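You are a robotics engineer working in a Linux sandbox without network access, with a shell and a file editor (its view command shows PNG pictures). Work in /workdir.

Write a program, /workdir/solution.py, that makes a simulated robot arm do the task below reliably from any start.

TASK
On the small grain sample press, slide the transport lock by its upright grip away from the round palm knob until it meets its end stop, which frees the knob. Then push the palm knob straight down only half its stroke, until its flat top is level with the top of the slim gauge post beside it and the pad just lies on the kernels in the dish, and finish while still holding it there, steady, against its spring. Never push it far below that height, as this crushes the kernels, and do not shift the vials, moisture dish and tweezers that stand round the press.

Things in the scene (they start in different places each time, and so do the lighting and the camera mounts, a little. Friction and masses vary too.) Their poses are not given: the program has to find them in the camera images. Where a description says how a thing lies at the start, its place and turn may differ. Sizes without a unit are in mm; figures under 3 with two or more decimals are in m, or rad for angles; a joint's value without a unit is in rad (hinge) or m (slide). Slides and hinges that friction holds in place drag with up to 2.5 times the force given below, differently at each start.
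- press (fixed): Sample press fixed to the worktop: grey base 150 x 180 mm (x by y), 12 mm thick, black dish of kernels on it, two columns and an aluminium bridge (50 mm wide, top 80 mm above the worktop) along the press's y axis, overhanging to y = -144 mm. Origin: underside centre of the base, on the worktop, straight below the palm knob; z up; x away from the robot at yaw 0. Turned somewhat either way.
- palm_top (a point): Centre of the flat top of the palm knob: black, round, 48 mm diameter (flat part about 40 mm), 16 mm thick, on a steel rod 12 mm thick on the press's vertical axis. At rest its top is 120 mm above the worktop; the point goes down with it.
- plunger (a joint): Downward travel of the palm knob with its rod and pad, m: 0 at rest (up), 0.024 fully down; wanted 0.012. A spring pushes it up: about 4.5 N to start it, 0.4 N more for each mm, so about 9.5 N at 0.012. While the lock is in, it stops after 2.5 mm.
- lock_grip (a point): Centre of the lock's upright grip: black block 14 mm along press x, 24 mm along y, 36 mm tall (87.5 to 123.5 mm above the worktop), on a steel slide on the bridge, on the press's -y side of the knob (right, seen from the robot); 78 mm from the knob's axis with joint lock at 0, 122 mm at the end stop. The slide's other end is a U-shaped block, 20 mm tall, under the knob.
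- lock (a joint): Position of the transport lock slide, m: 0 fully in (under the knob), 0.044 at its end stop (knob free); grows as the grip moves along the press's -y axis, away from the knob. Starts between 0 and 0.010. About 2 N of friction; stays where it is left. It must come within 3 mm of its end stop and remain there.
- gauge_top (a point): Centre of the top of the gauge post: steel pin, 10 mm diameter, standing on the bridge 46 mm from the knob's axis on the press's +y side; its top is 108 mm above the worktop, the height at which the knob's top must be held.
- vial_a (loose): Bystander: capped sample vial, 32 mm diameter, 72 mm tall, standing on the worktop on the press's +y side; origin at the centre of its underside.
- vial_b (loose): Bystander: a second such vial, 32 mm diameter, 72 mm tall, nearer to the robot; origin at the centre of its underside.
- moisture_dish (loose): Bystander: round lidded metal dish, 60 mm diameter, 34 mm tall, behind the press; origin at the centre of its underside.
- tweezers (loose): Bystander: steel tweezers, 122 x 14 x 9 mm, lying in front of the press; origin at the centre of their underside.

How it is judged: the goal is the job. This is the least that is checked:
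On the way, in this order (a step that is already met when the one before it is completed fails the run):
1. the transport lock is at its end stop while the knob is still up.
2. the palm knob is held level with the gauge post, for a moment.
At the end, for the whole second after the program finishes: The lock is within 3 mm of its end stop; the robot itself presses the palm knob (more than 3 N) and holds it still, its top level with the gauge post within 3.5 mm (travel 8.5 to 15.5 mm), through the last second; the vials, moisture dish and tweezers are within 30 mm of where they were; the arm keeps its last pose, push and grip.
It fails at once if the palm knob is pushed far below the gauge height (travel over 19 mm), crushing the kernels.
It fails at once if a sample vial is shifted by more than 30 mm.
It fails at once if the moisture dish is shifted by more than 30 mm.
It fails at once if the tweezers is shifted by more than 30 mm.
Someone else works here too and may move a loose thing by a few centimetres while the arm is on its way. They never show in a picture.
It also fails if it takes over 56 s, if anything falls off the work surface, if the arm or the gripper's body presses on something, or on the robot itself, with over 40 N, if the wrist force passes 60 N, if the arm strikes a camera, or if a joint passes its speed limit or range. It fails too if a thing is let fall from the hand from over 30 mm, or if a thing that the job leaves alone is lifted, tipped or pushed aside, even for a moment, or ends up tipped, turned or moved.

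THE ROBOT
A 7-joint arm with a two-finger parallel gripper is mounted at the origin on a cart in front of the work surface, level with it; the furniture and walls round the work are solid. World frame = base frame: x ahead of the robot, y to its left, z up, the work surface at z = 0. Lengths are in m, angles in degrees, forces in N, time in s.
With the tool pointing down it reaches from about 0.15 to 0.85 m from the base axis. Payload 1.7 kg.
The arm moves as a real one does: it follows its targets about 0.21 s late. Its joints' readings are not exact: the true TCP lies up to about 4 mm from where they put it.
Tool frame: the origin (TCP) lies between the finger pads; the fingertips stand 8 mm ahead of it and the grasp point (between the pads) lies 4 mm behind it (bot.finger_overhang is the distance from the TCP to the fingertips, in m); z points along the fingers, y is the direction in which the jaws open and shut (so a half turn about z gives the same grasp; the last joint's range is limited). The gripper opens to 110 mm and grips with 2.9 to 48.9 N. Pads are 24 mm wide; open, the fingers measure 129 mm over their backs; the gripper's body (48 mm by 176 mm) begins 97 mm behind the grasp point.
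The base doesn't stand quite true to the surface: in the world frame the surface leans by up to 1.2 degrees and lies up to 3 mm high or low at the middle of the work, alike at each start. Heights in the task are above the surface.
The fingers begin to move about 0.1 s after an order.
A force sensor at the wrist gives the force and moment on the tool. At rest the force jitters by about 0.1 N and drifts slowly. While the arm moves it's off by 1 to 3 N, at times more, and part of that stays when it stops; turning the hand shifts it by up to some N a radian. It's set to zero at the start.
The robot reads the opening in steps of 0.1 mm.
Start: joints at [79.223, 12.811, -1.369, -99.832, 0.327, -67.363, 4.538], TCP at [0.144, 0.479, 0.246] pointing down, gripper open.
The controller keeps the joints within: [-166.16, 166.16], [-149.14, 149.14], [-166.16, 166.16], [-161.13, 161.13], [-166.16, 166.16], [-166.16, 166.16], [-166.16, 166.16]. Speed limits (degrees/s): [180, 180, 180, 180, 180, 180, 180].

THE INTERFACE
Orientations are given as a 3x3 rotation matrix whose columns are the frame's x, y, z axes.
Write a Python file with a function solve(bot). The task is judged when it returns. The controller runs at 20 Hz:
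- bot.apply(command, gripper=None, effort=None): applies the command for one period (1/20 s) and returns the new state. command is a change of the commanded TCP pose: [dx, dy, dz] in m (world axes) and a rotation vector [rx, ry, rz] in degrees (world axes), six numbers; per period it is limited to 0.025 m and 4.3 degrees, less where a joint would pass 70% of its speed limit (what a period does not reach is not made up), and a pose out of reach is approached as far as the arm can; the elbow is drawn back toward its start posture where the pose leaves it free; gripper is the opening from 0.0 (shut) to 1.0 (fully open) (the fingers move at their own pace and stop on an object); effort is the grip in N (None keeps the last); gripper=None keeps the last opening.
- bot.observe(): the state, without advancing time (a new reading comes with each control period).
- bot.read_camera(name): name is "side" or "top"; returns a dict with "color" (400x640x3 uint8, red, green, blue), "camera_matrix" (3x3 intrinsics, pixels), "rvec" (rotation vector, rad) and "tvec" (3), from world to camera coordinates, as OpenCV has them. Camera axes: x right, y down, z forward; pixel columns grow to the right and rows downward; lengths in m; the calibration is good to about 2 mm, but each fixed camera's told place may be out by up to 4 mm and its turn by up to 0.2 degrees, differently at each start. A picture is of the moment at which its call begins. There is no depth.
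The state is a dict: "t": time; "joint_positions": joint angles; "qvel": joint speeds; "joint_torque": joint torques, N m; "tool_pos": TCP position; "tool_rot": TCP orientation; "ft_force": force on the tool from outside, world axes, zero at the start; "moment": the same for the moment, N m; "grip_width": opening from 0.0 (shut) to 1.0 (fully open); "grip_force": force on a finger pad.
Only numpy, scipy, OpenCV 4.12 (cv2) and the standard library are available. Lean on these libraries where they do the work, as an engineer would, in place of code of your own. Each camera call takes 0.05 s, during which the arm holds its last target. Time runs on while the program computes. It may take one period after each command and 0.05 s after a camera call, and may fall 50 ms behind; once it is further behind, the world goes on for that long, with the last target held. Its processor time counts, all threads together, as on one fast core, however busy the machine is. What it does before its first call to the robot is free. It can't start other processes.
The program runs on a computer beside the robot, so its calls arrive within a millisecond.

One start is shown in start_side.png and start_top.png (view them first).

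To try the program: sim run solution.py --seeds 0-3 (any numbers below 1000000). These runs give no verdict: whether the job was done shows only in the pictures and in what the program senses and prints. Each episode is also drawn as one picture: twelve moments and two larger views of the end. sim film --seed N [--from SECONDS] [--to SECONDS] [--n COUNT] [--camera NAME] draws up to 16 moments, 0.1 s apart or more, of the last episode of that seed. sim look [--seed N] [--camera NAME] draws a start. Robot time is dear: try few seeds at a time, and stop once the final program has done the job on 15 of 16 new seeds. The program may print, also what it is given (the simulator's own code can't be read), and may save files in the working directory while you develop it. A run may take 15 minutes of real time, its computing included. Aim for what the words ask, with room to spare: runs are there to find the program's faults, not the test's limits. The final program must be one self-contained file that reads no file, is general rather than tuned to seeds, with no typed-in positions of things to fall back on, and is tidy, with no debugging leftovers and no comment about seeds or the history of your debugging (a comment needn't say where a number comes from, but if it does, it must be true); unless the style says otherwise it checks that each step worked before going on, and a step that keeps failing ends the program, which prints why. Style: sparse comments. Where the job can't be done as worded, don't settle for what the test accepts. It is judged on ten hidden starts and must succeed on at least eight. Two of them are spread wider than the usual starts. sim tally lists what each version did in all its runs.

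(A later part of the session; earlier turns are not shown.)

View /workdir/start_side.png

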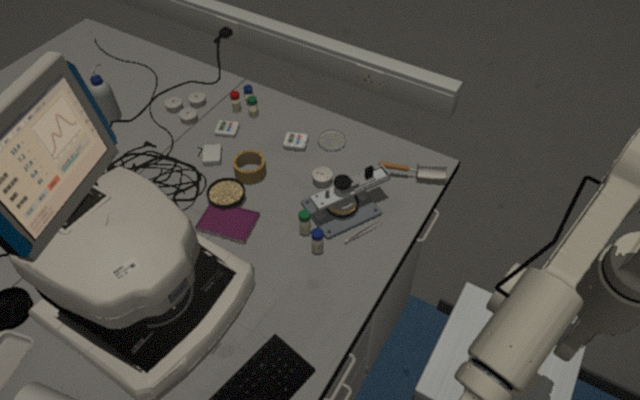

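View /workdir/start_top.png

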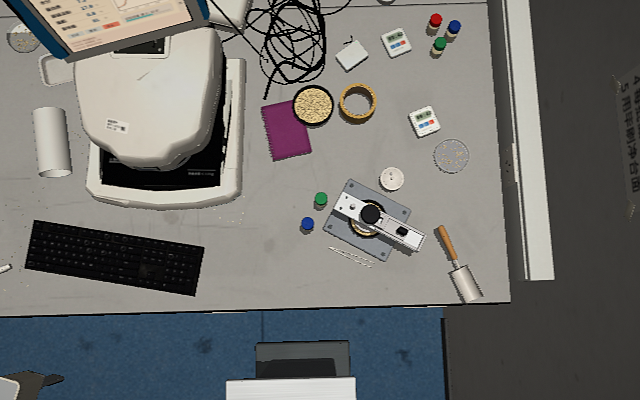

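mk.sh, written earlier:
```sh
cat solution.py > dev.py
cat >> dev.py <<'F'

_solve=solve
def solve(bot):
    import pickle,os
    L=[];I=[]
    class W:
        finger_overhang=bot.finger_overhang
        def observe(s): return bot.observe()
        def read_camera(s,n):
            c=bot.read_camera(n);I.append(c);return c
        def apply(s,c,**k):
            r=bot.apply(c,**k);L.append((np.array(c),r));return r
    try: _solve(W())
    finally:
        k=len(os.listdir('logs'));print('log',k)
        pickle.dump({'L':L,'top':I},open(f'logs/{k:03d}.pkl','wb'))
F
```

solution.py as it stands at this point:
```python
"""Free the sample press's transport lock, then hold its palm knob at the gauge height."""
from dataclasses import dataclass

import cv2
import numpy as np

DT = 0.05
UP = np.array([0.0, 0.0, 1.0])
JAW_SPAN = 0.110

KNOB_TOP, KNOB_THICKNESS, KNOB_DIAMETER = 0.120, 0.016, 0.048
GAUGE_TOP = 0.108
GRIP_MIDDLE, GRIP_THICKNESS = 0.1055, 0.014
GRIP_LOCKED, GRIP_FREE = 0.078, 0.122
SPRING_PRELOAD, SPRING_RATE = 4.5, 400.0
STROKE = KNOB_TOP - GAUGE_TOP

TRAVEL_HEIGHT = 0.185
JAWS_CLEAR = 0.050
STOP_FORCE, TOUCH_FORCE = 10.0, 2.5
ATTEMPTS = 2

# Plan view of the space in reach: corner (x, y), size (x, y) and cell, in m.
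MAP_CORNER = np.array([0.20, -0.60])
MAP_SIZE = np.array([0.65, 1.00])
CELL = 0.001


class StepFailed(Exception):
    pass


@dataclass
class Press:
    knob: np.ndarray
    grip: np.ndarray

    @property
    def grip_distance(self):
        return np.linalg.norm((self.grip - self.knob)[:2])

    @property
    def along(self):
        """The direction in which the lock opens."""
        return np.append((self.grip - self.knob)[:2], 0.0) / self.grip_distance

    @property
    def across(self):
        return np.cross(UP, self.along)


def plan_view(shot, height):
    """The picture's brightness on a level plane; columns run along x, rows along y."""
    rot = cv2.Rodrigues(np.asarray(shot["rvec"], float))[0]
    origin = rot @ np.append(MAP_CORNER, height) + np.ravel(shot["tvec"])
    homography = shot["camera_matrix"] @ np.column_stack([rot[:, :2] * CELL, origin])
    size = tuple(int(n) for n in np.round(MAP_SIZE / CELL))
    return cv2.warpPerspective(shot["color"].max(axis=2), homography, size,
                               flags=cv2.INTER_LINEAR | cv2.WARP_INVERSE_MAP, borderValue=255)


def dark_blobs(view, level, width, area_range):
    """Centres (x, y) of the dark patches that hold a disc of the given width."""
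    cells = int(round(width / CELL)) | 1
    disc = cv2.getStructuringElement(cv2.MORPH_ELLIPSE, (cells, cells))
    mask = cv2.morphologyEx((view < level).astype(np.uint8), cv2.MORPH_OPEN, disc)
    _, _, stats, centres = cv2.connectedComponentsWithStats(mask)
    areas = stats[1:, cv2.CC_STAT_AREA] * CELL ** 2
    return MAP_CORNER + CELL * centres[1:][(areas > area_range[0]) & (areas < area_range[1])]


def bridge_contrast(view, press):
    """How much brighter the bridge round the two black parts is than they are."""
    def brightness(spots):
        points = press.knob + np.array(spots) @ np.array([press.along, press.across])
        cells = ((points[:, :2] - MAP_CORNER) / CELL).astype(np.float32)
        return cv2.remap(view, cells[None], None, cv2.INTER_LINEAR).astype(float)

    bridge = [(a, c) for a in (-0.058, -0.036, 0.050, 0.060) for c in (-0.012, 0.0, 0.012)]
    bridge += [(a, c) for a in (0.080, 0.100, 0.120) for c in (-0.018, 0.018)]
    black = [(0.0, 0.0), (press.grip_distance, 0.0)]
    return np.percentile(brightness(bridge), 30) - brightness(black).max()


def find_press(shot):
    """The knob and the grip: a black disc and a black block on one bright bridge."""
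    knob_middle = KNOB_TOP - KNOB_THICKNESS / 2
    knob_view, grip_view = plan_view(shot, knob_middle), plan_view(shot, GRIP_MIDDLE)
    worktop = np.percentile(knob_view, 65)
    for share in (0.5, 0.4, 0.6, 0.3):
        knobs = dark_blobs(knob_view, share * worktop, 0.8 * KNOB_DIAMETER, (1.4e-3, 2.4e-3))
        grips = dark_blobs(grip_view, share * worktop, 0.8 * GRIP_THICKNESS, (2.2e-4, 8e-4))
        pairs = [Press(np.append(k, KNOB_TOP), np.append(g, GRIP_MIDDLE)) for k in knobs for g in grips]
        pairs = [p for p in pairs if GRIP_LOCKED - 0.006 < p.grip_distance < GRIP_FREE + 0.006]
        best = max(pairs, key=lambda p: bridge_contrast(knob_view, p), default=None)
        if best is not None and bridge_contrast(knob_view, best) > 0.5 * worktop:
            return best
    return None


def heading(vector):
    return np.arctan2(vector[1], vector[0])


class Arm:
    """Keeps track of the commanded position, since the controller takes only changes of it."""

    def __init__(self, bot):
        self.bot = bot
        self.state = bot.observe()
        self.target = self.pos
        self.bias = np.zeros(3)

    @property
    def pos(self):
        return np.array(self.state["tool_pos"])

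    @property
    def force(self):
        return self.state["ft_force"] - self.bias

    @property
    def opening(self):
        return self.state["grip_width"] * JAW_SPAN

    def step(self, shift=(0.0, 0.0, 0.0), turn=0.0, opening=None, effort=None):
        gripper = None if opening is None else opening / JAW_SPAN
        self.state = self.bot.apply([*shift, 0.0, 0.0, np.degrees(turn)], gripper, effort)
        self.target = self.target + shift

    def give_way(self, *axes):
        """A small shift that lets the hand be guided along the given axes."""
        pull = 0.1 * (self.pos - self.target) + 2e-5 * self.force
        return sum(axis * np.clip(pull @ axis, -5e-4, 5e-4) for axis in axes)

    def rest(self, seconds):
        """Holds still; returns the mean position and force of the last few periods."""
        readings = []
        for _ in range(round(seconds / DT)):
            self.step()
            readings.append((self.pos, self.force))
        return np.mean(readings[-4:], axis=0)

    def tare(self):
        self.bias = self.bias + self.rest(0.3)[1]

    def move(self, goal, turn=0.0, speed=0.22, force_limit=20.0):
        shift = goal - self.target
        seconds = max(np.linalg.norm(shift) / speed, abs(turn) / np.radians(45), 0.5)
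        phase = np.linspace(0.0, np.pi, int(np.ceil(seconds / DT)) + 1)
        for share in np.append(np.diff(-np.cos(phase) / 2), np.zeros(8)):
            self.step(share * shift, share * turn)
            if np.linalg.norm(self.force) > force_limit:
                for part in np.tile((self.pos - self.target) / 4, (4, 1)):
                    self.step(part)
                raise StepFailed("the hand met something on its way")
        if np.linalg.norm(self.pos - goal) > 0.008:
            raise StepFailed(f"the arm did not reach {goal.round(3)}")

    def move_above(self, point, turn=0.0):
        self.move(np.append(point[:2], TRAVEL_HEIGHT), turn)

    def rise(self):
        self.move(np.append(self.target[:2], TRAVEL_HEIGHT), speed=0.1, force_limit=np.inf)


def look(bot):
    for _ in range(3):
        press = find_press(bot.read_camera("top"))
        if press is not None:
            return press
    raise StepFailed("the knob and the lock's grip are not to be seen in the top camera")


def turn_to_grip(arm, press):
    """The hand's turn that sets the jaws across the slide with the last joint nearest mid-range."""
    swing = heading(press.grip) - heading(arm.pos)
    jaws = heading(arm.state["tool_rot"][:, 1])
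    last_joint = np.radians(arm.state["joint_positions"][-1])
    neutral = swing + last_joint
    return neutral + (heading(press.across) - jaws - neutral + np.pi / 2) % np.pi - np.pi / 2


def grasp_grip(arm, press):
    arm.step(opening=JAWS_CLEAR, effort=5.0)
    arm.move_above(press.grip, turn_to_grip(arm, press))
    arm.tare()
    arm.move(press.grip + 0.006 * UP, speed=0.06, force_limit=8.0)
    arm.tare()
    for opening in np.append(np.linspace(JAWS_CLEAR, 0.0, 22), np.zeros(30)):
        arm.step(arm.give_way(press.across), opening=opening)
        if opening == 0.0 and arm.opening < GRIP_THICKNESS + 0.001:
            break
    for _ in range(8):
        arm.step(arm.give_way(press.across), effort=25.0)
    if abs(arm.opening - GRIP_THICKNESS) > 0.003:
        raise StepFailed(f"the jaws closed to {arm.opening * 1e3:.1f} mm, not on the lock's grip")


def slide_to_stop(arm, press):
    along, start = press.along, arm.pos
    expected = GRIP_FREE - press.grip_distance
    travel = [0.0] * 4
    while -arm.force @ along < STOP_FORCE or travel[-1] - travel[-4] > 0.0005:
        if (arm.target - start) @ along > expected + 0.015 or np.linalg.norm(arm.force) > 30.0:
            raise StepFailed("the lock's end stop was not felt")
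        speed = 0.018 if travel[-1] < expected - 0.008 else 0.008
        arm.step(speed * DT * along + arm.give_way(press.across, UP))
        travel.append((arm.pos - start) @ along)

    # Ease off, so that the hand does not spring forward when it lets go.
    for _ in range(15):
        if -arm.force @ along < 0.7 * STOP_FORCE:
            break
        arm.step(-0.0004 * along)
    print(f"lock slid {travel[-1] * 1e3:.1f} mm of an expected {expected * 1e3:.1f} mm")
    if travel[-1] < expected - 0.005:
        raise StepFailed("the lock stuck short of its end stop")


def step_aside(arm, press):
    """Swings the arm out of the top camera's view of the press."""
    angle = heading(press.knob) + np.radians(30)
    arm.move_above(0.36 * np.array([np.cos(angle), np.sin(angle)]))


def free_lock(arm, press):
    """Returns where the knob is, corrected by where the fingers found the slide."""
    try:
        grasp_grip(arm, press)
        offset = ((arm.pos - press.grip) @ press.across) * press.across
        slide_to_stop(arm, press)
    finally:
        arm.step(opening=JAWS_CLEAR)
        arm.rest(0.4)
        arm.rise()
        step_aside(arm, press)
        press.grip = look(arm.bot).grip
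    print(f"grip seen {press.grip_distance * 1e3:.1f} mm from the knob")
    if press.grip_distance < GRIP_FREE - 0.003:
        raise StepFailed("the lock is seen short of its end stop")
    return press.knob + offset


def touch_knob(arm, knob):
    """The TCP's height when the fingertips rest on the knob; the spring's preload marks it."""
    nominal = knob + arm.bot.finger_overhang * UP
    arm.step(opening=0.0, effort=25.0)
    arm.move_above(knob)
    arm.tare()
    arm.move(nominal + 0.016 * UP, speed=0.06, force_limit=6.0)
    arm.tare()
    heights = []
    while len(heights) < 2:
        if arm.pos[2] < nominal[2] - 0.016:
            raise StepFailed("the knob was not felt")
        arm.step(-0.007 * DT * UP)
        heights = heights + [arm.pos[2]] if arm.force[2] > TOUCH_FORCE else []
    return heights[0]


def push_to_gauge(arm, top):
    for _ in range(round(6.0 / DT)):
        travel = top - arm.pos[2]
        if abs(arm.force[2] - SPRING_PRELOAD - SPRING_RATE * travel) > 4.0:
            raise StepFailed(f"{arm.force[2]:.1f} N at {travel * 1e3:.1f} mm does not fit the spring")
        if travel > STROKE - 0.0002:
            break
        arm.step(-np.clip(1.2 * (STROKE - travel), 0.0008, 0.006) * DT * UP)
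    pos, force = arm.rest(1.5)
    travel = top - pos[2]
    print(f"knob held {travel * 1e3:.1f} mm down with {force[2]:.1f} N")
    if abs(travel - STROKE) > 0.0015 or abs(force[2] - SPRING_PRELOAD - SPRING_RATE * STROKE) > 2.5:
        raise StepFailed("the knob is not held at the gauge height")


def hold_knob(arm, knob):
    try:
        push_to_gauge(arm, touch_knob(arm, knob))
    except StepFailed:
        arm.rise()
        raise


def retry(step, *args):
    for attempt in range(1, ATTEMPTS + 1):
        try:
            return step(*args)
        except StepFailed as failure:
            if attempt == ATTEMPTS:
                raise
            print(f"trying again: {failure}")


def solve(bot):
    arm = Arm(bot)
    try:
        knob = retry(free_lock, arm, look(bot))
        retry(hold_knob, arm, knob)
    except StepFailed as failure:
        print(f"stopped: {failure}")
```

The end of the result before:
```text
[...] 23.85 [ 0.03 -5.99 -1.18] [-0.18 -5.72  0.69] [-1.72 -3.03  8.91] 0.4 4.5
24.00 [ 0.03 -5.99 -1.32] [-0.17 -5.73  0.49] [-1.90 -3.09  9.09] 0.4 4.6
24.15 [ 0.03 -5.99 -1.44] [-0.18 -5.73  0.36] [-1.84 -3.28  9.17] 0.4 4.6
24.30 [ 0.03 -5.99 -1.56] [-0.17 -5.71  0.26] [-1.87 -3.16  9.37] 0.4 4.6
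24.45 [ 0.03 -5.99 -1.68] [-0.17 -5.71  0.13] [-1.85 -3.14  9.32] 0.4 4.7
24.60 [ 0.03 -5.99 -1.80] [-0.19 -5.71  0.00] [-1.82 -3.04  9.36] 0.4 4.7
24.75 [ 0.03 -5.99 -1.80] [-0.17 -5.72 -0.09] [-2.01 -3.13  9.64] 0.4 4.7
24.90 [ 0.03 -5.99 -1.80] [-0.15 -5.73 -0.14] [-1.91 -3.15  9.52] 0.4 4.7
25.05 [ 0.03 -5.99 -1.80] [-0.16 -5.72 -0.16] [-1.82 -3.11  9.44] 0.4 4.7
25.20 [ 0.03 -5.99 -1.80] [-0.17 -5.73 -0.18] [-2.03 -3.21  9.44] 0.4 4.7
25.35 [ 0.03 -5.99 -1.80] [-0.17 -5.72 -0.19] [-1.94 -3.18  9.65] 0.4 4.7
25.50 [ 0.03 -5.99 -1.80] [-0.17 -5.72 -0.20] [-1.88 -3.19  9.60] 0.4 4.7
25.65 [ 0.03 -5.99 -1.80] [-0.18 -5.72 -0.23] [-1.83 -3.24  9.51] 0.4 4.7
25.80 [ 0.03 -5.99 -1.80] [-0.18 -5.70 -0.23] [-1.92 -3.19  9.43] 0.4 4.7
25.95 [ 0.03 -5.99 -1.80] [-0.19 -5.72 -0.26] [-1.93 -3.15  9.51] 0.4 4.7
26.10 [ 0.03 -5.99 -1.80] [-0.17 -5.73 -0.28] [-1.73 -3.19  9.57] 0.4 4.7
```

```bash
cd /workdir; cat > rob.py <<'E'
import pickle,glob,numpy as np
from solution import *
for f in sorted(glob.glob('data/*.pkl')):
    c=pickle.load(open(f,'rb'))['top'][0];p=find_press(c);v=plan_view(c,.112);w=np.percentile(v,65)
    def br(q,r):
        i,j=((q[:2]-MAP_CORNER)/CELL).astype(int);return round(v[j-r:j+r,i-r:i+r].max()/w,2)
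    out=[]
    for g,ga,o in((.5,1,0),(1.5,1,0),(1,.7,0),(1,1.5,0),(.8,1,35),(.7,.8,40)):
        im=np.clip(255*(c['color']/255)**ga*g+o+np.random.randn(400,640,3)*3,0,255).astype(np.uint8)
        q=find_press({**c,'color':im})
        out.append(None if q is None else round(1e3*float(max(np.linalg.norm(q.knob-p.knob),np.linalg.norm(q.grip-p.grip))),1))
    print(f,br(p.knob,13),br(p.grip,4),out)
E
python3 rob.py; sim run dev.py --seeds 4,7,8 
```

```text
data/000.pkl 0.21 0.22 [0.1, 0.1, 0.5, 0.2, 0.3, 0.5]
data/001.pkl 0.18 0.17 [0.2, 0.4, 0.9, 1.0, 1.2, 1.6]
data/002.pkl 0.22 0.24 [0.2, 0.1, 0.4, 0.6, 0.4, 0.5]
data/003.pkl 0.44 0.45 [0.1, 0.3, 0.3, 0.2, 0.4, None]
data/004.pkl 0.21 0.21 [0.0, 0.0, 0.3, 0.3, 0.2, 0.4]
data/005.pkl 0.31 0.32 [0.2, 0.1, 0.2, 0.2, 0.2, 0.2]
data/006.pkl 0.39 0.35 [0.1, 0.0, 0.1, 0.2, 0.2, None]
data/007.pkl 0.32 0.27 [0.1, 0.1, 0.3, 0.1, 0.2, 0.3]
data/008.pkl 0.26 0.28 [0.1, 0.0, 0.4, 0.3, 0.2, 0.3]
data/009.pkl 0.29 0.23 [0.1, 0.0, 0.2, 0.1, 0.1, 0.2]
seed 4: ran (27.15 s)
  peaks (forces smoothed over 0.04 s; joint_speed as a share of its limit): {'wrist_N': 14.59, 'joint_speed': 0.29}
  printed:
    lock slid 34.9 mm of an expected 34.5 mm
    grip seen 122.2 mm from the knob
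    knob held 12.1 mm down with 9.4 N
    log 3 j7 -79.48316446800946 4.538325884179177
seed 7: ran (25.95 s)
  peaks (forces smoothed over 0.04 s; joint_speed as a share of its limit): {'wrist_N': 11.86, 'joint_speed': 0.34}
  printed:
    lock slid 44.1 mm of an expected 44.1 mm
    grip seen 122.0 mm from the knob
    knob held 12.0 mm down with 9.7 N
    log 2 j7 -94.73089119024301 4.538575773404084
seed 8: ran (27.45 s)
  peaks (forces smoothed over 0.04 s; joint_speed as a share of its limit): {'wrist_N': 11.97, 'joint_speed': 0.23}
  printed:
    lock slid 42.8 mm of an expected 42.6 mm
    grip seen 122.2 mm from the knob
    knob held 12.1 mm down with 9.4 N
    log 4 j7 4.537471562186876 105.72938995207225
seed 4 drawn, picture: /workdir/pics/film_15_4.png
seed 7 drawn, picture: /workdir/pics/film_15_7.png
seed 8 drawn, picture: /workdir/pics/film_15_8.png
3 run
```

```bash
cd /workdir; python3 - <<'E'
s=open('solution.py').read()
s=s.replace("(0.5, 0.4, 0.6, 0.3)","(0.5, 0.6, 0.4, 0.7, 0.3)").replace("> 0.5 * worktop","> 0.4 * worktop")
s=s.replace("""                for part in np.tile((self.pos - self.target) / 4, (4, 1)):
                    self.step(part)
""","""                self.halt()
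""")
s=s.replace("""    def move(self,""",'''    def halt(self):
        """Takes back the lead that the target has over the hand."""
        part = (self.pos - self.target) / 4
        for _ in range(4):
            self.step(part)

    def move(self,''')
s=s.replace("""    finally:
        arm.step(opening=JAWS_CLEAR)
""","""    except StepFailed:
        arm.halt()
        raise
    finally:
        arm.step(opening=JAWS_CLEAR)
""")
open('solution.py','w').write(s)
E
python3 rob.py
python3 - <<'E'
import pickle,glob,numpy as np
from solution import *
for f in sorted(glob.glob('data/*.pkl')):
    c=pickle.load(open(f,'rb'))['top'][0];v=plan_view(c,.112);w=np.percentile(v,65)
    print([len(dark_blobs(v,s*w,.8*.048,(1.4e-3,2.4e-3))) for s in(.3,.4,.5,.6,.7)],end=' ')
E
sh mk.sh
(cat dev.py; cat <<'E'
_look=look
def look(bot):
    p=_look(bot); d=0.009*p.across+0.008*p.along
    p.knob=p.knob+d; p.grip=p.grip+d; return p
E
) > f1.py
(cat dev.py; echo "def free_lock(arm,press): return press.knob") > f2.py
sim run f1.py --seeds 2; sim run f2.py --seeds 1
```

View /workdir/pics/film_15_8.png

```text
data/000.pkl 0.21 0.22 [0.1, 0.1, 0.5, 0.2, 0.3, 0.3]
data/001.pkl 0.18 0.17 [0.1, 0.3, 1.1, 1.1, 1.5, 1.6]
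data/002.pkl 0.22 0.24 [0.3, 0.1, 0.5, 0.6, 0.5, 0.5]
data/003.pkl 0.44 0.45 [0.1, 0.3, 0.2, 0.2, 0.4, 0.3]
data/004.pkl 0.21 0.21 [0.2, 0.0, 0.3, 0.5, 0.2, 0.4]
data/005.pkl 0.31 0.32 [0.2, 0.2, 0.2, 0.2, 0.2, 0.1]
data/006.pkl 0.39 0.35 [0.2, 0.1, 0.1, 0.2, 0.1, 0.2]
data/007.pkl 0.32 0.27 [0.1, 0.1, 0.2, 0.1, 0.4, 0.4]
data/008.pkl 0.26 0.28 [0.1, 0.0, 0.3, 0.3, 0.3, 0.3]
data/009.pkl 0.29 0.23 [0.1, 0.0, 0.2, 0.2, 0.2, 0.2]
[1, 1, 1, 1, 1] [1, 1, 1, 1, 1] [2, 2, 2, 1, 1] [0, 0, 1, 1, 1] [1, 1, 1, 1, 1] [0, 1, 1, 1, 1] [0, 1, 1, 1, 1] [0, 1, 1, 1, 1] [1, 1, 1, 1, 1] [1, 1, 1, 2, 1] seed 2: ran (27.5 s)
  peaks (forces smoothed over 0.04 s; joint_speed as a share of its limit): {'wrist_N': 12.45, 'joint_speed': 0.24}
  printed:
    lock slid 37.4 mm of an expected 37.3 mm
    grip seen 122.8 mm from the knob
    knob held 12.0 mm down with 9.6 N
    log 5 j7 4.537461108071301 130.85722975664618
seed 2 drawn, picture: /workdir/pics/film_16_2.png
1 run
seed 1: ran (16.3 s)
  peaks (forces smoothed over 0.04 s; joint_speed as a share of its limit): {'wrist_N': 15.86, 'joint_speed': 0.3}
  printed:
    trying again: 11.0 N at 2.6 mm does not fit the spring
    stopped: 10.3 N at 2.6 mm does not fit the spring
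    log 6 j7 -82.30815403548614 4.5384865629459235
seed 1 drawn, picture: /workdir/pics/film_17_1.png
1 run
```

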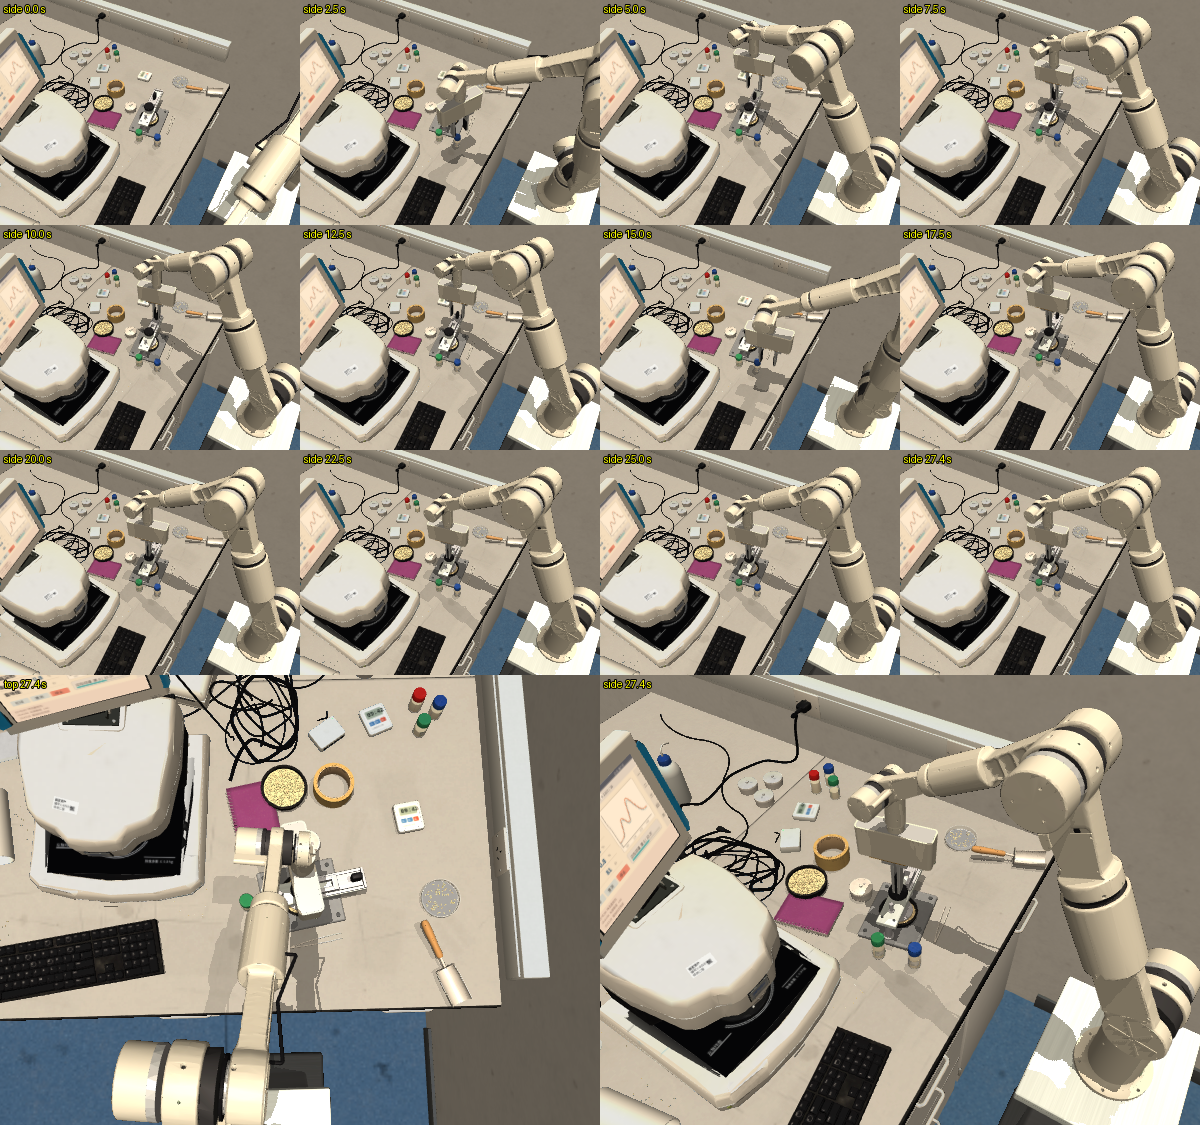

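```bash
cd /workdir; sim run solution.py --seeds 100-107 | grep -v -e drawn -e printed
```

```text
seed 100: ran (26.85 s)
  peaks (forces smoothed over 0.04 s; joint_speed as a share of its limit): {'wrist_N': 11.89, 'joint_speed': 0.3}
    lock slid 41.5 mm of an expected 41.2 mm
    grip seen 121.9 mm from the knob
    knob held 12.0 mm down with 9.4 N
seed 101: ran (27.9 s)
  peaks (forces smoothed over 0.04 s; joint_speed as a share of its limit): {'wrist_N': 12.55, 'joint_speed': 0.28}
    lock slid 34.6 mm of an expected 34.3 mm
    grip seen 122.7 mm from the knob
    knob held 12.1 mm down with 9.4 N
seed 102: ran (27.8 s)
  peaks (forces smoothed over 0.04 s; joint_speed as a share of its limit): {'wrist_N': 11.78, 'joint_speed': 0.24}
    lock slid 34.4 mm of an expected 34.5 mm
    grip seen 121.9 mm from the knob
    knob held 12.1 mm down with 9.6 N
seed 103: ran (28.3 s)
  peaks (forces smoothed over 0.04 s; joint_speed as a share of its limit): {'wrist_N': 14.06, 'joint_speed': 0.26}
    lock slid 41.6 mm of an expected 40.9 mm
    grip seen 122.5 mm from the knob
    knob held 12.1 mm down with 9.6 N
seed 104: ran (26.3 s)
  peaks (forces smoothed over 0.04 s; joint_speed as a share of its limit): {'wrist_N': 13.61, 'joint_speed': 0.34}
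    lock slid 40.5 mm of an expected 40.4 mm
    grip seen 122.2 mm from the knob
    knob held 12.1 mm down with 9.7 N
seed 105: ran (27.05 s)
  peaks (forces smoothed over 0.04 s; joint_speed as a share of its limit): {'wrist_N': 12.06, 'joint_speed': 0.32}
    lock slid 38.1 mm of an expected 38.1 mm
    grip seen 122.3 mm from the knob
    knob held 12.1 mm down with 9.6 N
seed 106: ran (27.05 s)
  peaks (forces smoothed over 0.04 s; joint_speed as a share of its limit): {'wrist_N': 11.73, 'joint_speed': 0.24}
    lock slid 42.3 mm of an expected 42.5 mm
    grip seen 121.3 mm from the knob
    knob held 12.1 mm down with 9.6 N
seed 107: ran (27.75 s)
  peaks (forces smoothed over 0.04 s; joint_speed as a share of its limit): {'wrist_N': 11.6, 'joint_speed': 0.27}
    lock slid 42.7 mm of an expected 42.7 mm
    grip seen 121.6 mm from the knob
    knob held 12.1 mm down with 9.6 N
8 run
```

```bash
cd /workdir; sim run solution.py --seeds 108-115 | grep -v -e drawn -e printed; sim tally; python3 - <<'E'
import cv2,glob,numpy as np
T=[cv2.imread(sorted(glob.glob(f'pics/film_*_{s}.png'))[-1]) for s in range(100,116)]
T=[np.hstack([t[0:225,0:300][30:170,100:240].repeat(2,0).repeat(2,1),t[675:,600:][60:340,200:480]]) for t in T]
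cv2.imwrite('z.png',np.vstack([np.hstack(T[i:i+4]) for i in range(0,16,4)]))
E
```

View /workdir/z.png

```text
seed 108: ran (26.2 s)
  peaks (forces smoothed over 0.04 s; joint_speed as a share of its limit): {'wrist_N': 12.29, 'joint_speed': 0.33}
    lock slid 40.6 mm of an expected 40.0 mm
    grip seen 123.1 mm from the knob
    knob held 12.0 mm down with 9.4 N
seed 109: ran (27.6 s)
  peaks (forces smoothed over 0.04 s; joint_speed as a share of its limit): {'wrist_N': 11.07, 'joint_speed': 0.31}
    lock slid 39.2 mm of an expected 38.5 mm
    grip seen 122.8 mm from the knob
    knob held 12.1 mm down with 9.7 N
seed 110: ran (27.15 s)
  peaks (forces smoothed over 0.04 s; joint_speed as a share of its limit): {'wrist_N': 13.0, 'joint_speed': 0.27}
    lock slid 43.7 mm of an expected 44.0 mm
    grip seen 122.5 mm from the knob
    knob held 12.1 mm down with 9.9 N
seed 111: ran (27.1 s)
  peaks (forces smoothed over 0.04 s; joint_speed as a share of its limit): {'wrist_N': 13.21, 'joint_speed': 0.28}
    lock slid 36.5 mm of an expected 36.5 mm
    grip seen 122.4 mm from the knob
    knob held 12.1 mm down with 9.6 N
seed 112: ran (27.8 s)
  peaks (forces smoothed over 0.04 s; joint_speed as a share of its limit): {'wrist_N': 12.27, 'joint_speed': 0.23}
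    lock slid 40.3 mm of an expected 39.7 mm
    grip seen 122.9 mm from the knob
    knob held 12.1 mm down with 9.8 N
seed 113: ran (26.6 s)
  peaks (forces smoothed over 0.04 s; joint_speed as a share of its limit): {'wrist_N': 13.43, 'joint_speed': 0.26}
    lock slid 36.1 mm of an expected 35.6 mm
    grip seen 122.5 mm from the knob
    knob held 12.1 mm down with 9.4 N
seed 114: ran (28.2 s)
  peaks (forces smoothed over 0.04 s; joint_speed as a share of its limit): {'wrist_N': 11.77, 'joint_speed': 0.26}
    lock slid 37.0 mm of an expected 36.0 mm
    grip seen 122.6 mm from the knob
    knob held 12.1 mm down with 9.7 N
seed 115: ran (27.1 s)
  peaks (forces smoothed over 0.04 s; joint_speed as a share of its limit): {'wrist_N': 13.35, 'joint_speed': 0.25}
    lock slid 42.6 mm of an expected 42.6 mm
    grip seen 122.4 mm from the knob
    knob held 12.1 mm down with 9.5 N
8 run
version 1, grab.py: 1 runs, on seeds 0; peak wrist force 0 N, highest fall 0 mm, largest shift of a thing to be left alone 0 mm
version 2, grab.py: 9 runs, on seeds 1-9; peak wrist force 0 N, highest fall 0 mm, largest shift of a thing to be left alone 0 mm
version 3, dev.py: 1 runs, on seeds 0; peak wrist force 15 N, highest fall 0 mm, largest shift of a thing to be left alone 0 mm
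version 4, dev.py: 4 runs, on seeds 4,7-9; peak wrist force 15 N, highest fall 0 mm, largest shift of a thing to be left alone 0 mm
version 5, f1.py: 1 runs, on seeds 2; peak wrist force 12 N, highest fall 0 mm, largest shift of a thing to be left alone 0 mm
version 6, f2.py: 1 runs, on seeds 1; peak wrist force 16 N, highest fall 0 mm, largest shift of a thing to be left alone 0 mm
version 7, solution.py as it stands: 16 runs, on seeds 100-115; peak wrist force 14 N, highest fall 0 mm, largest shift of a thing to be left alone 0 mm
```

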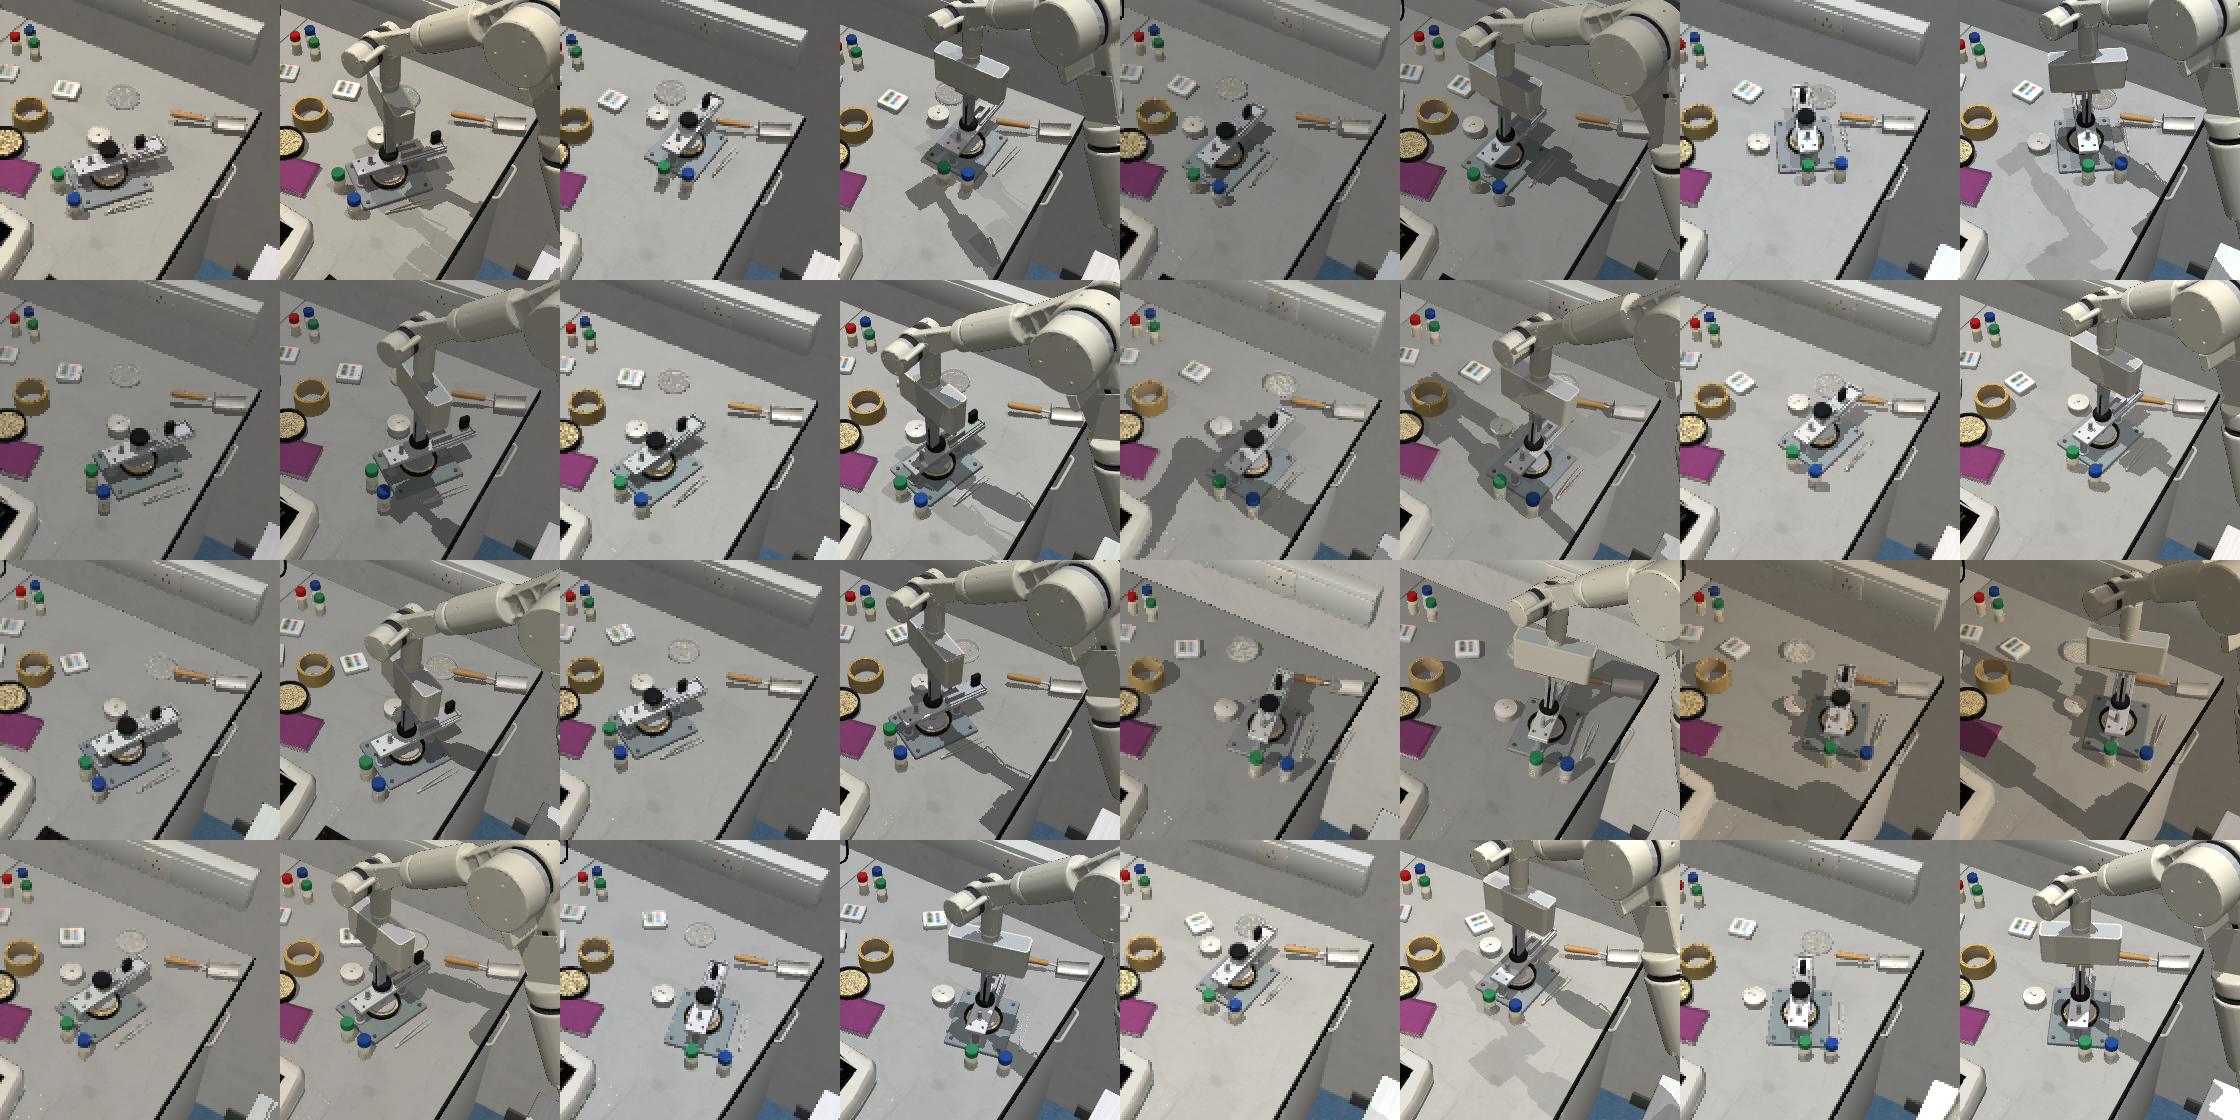

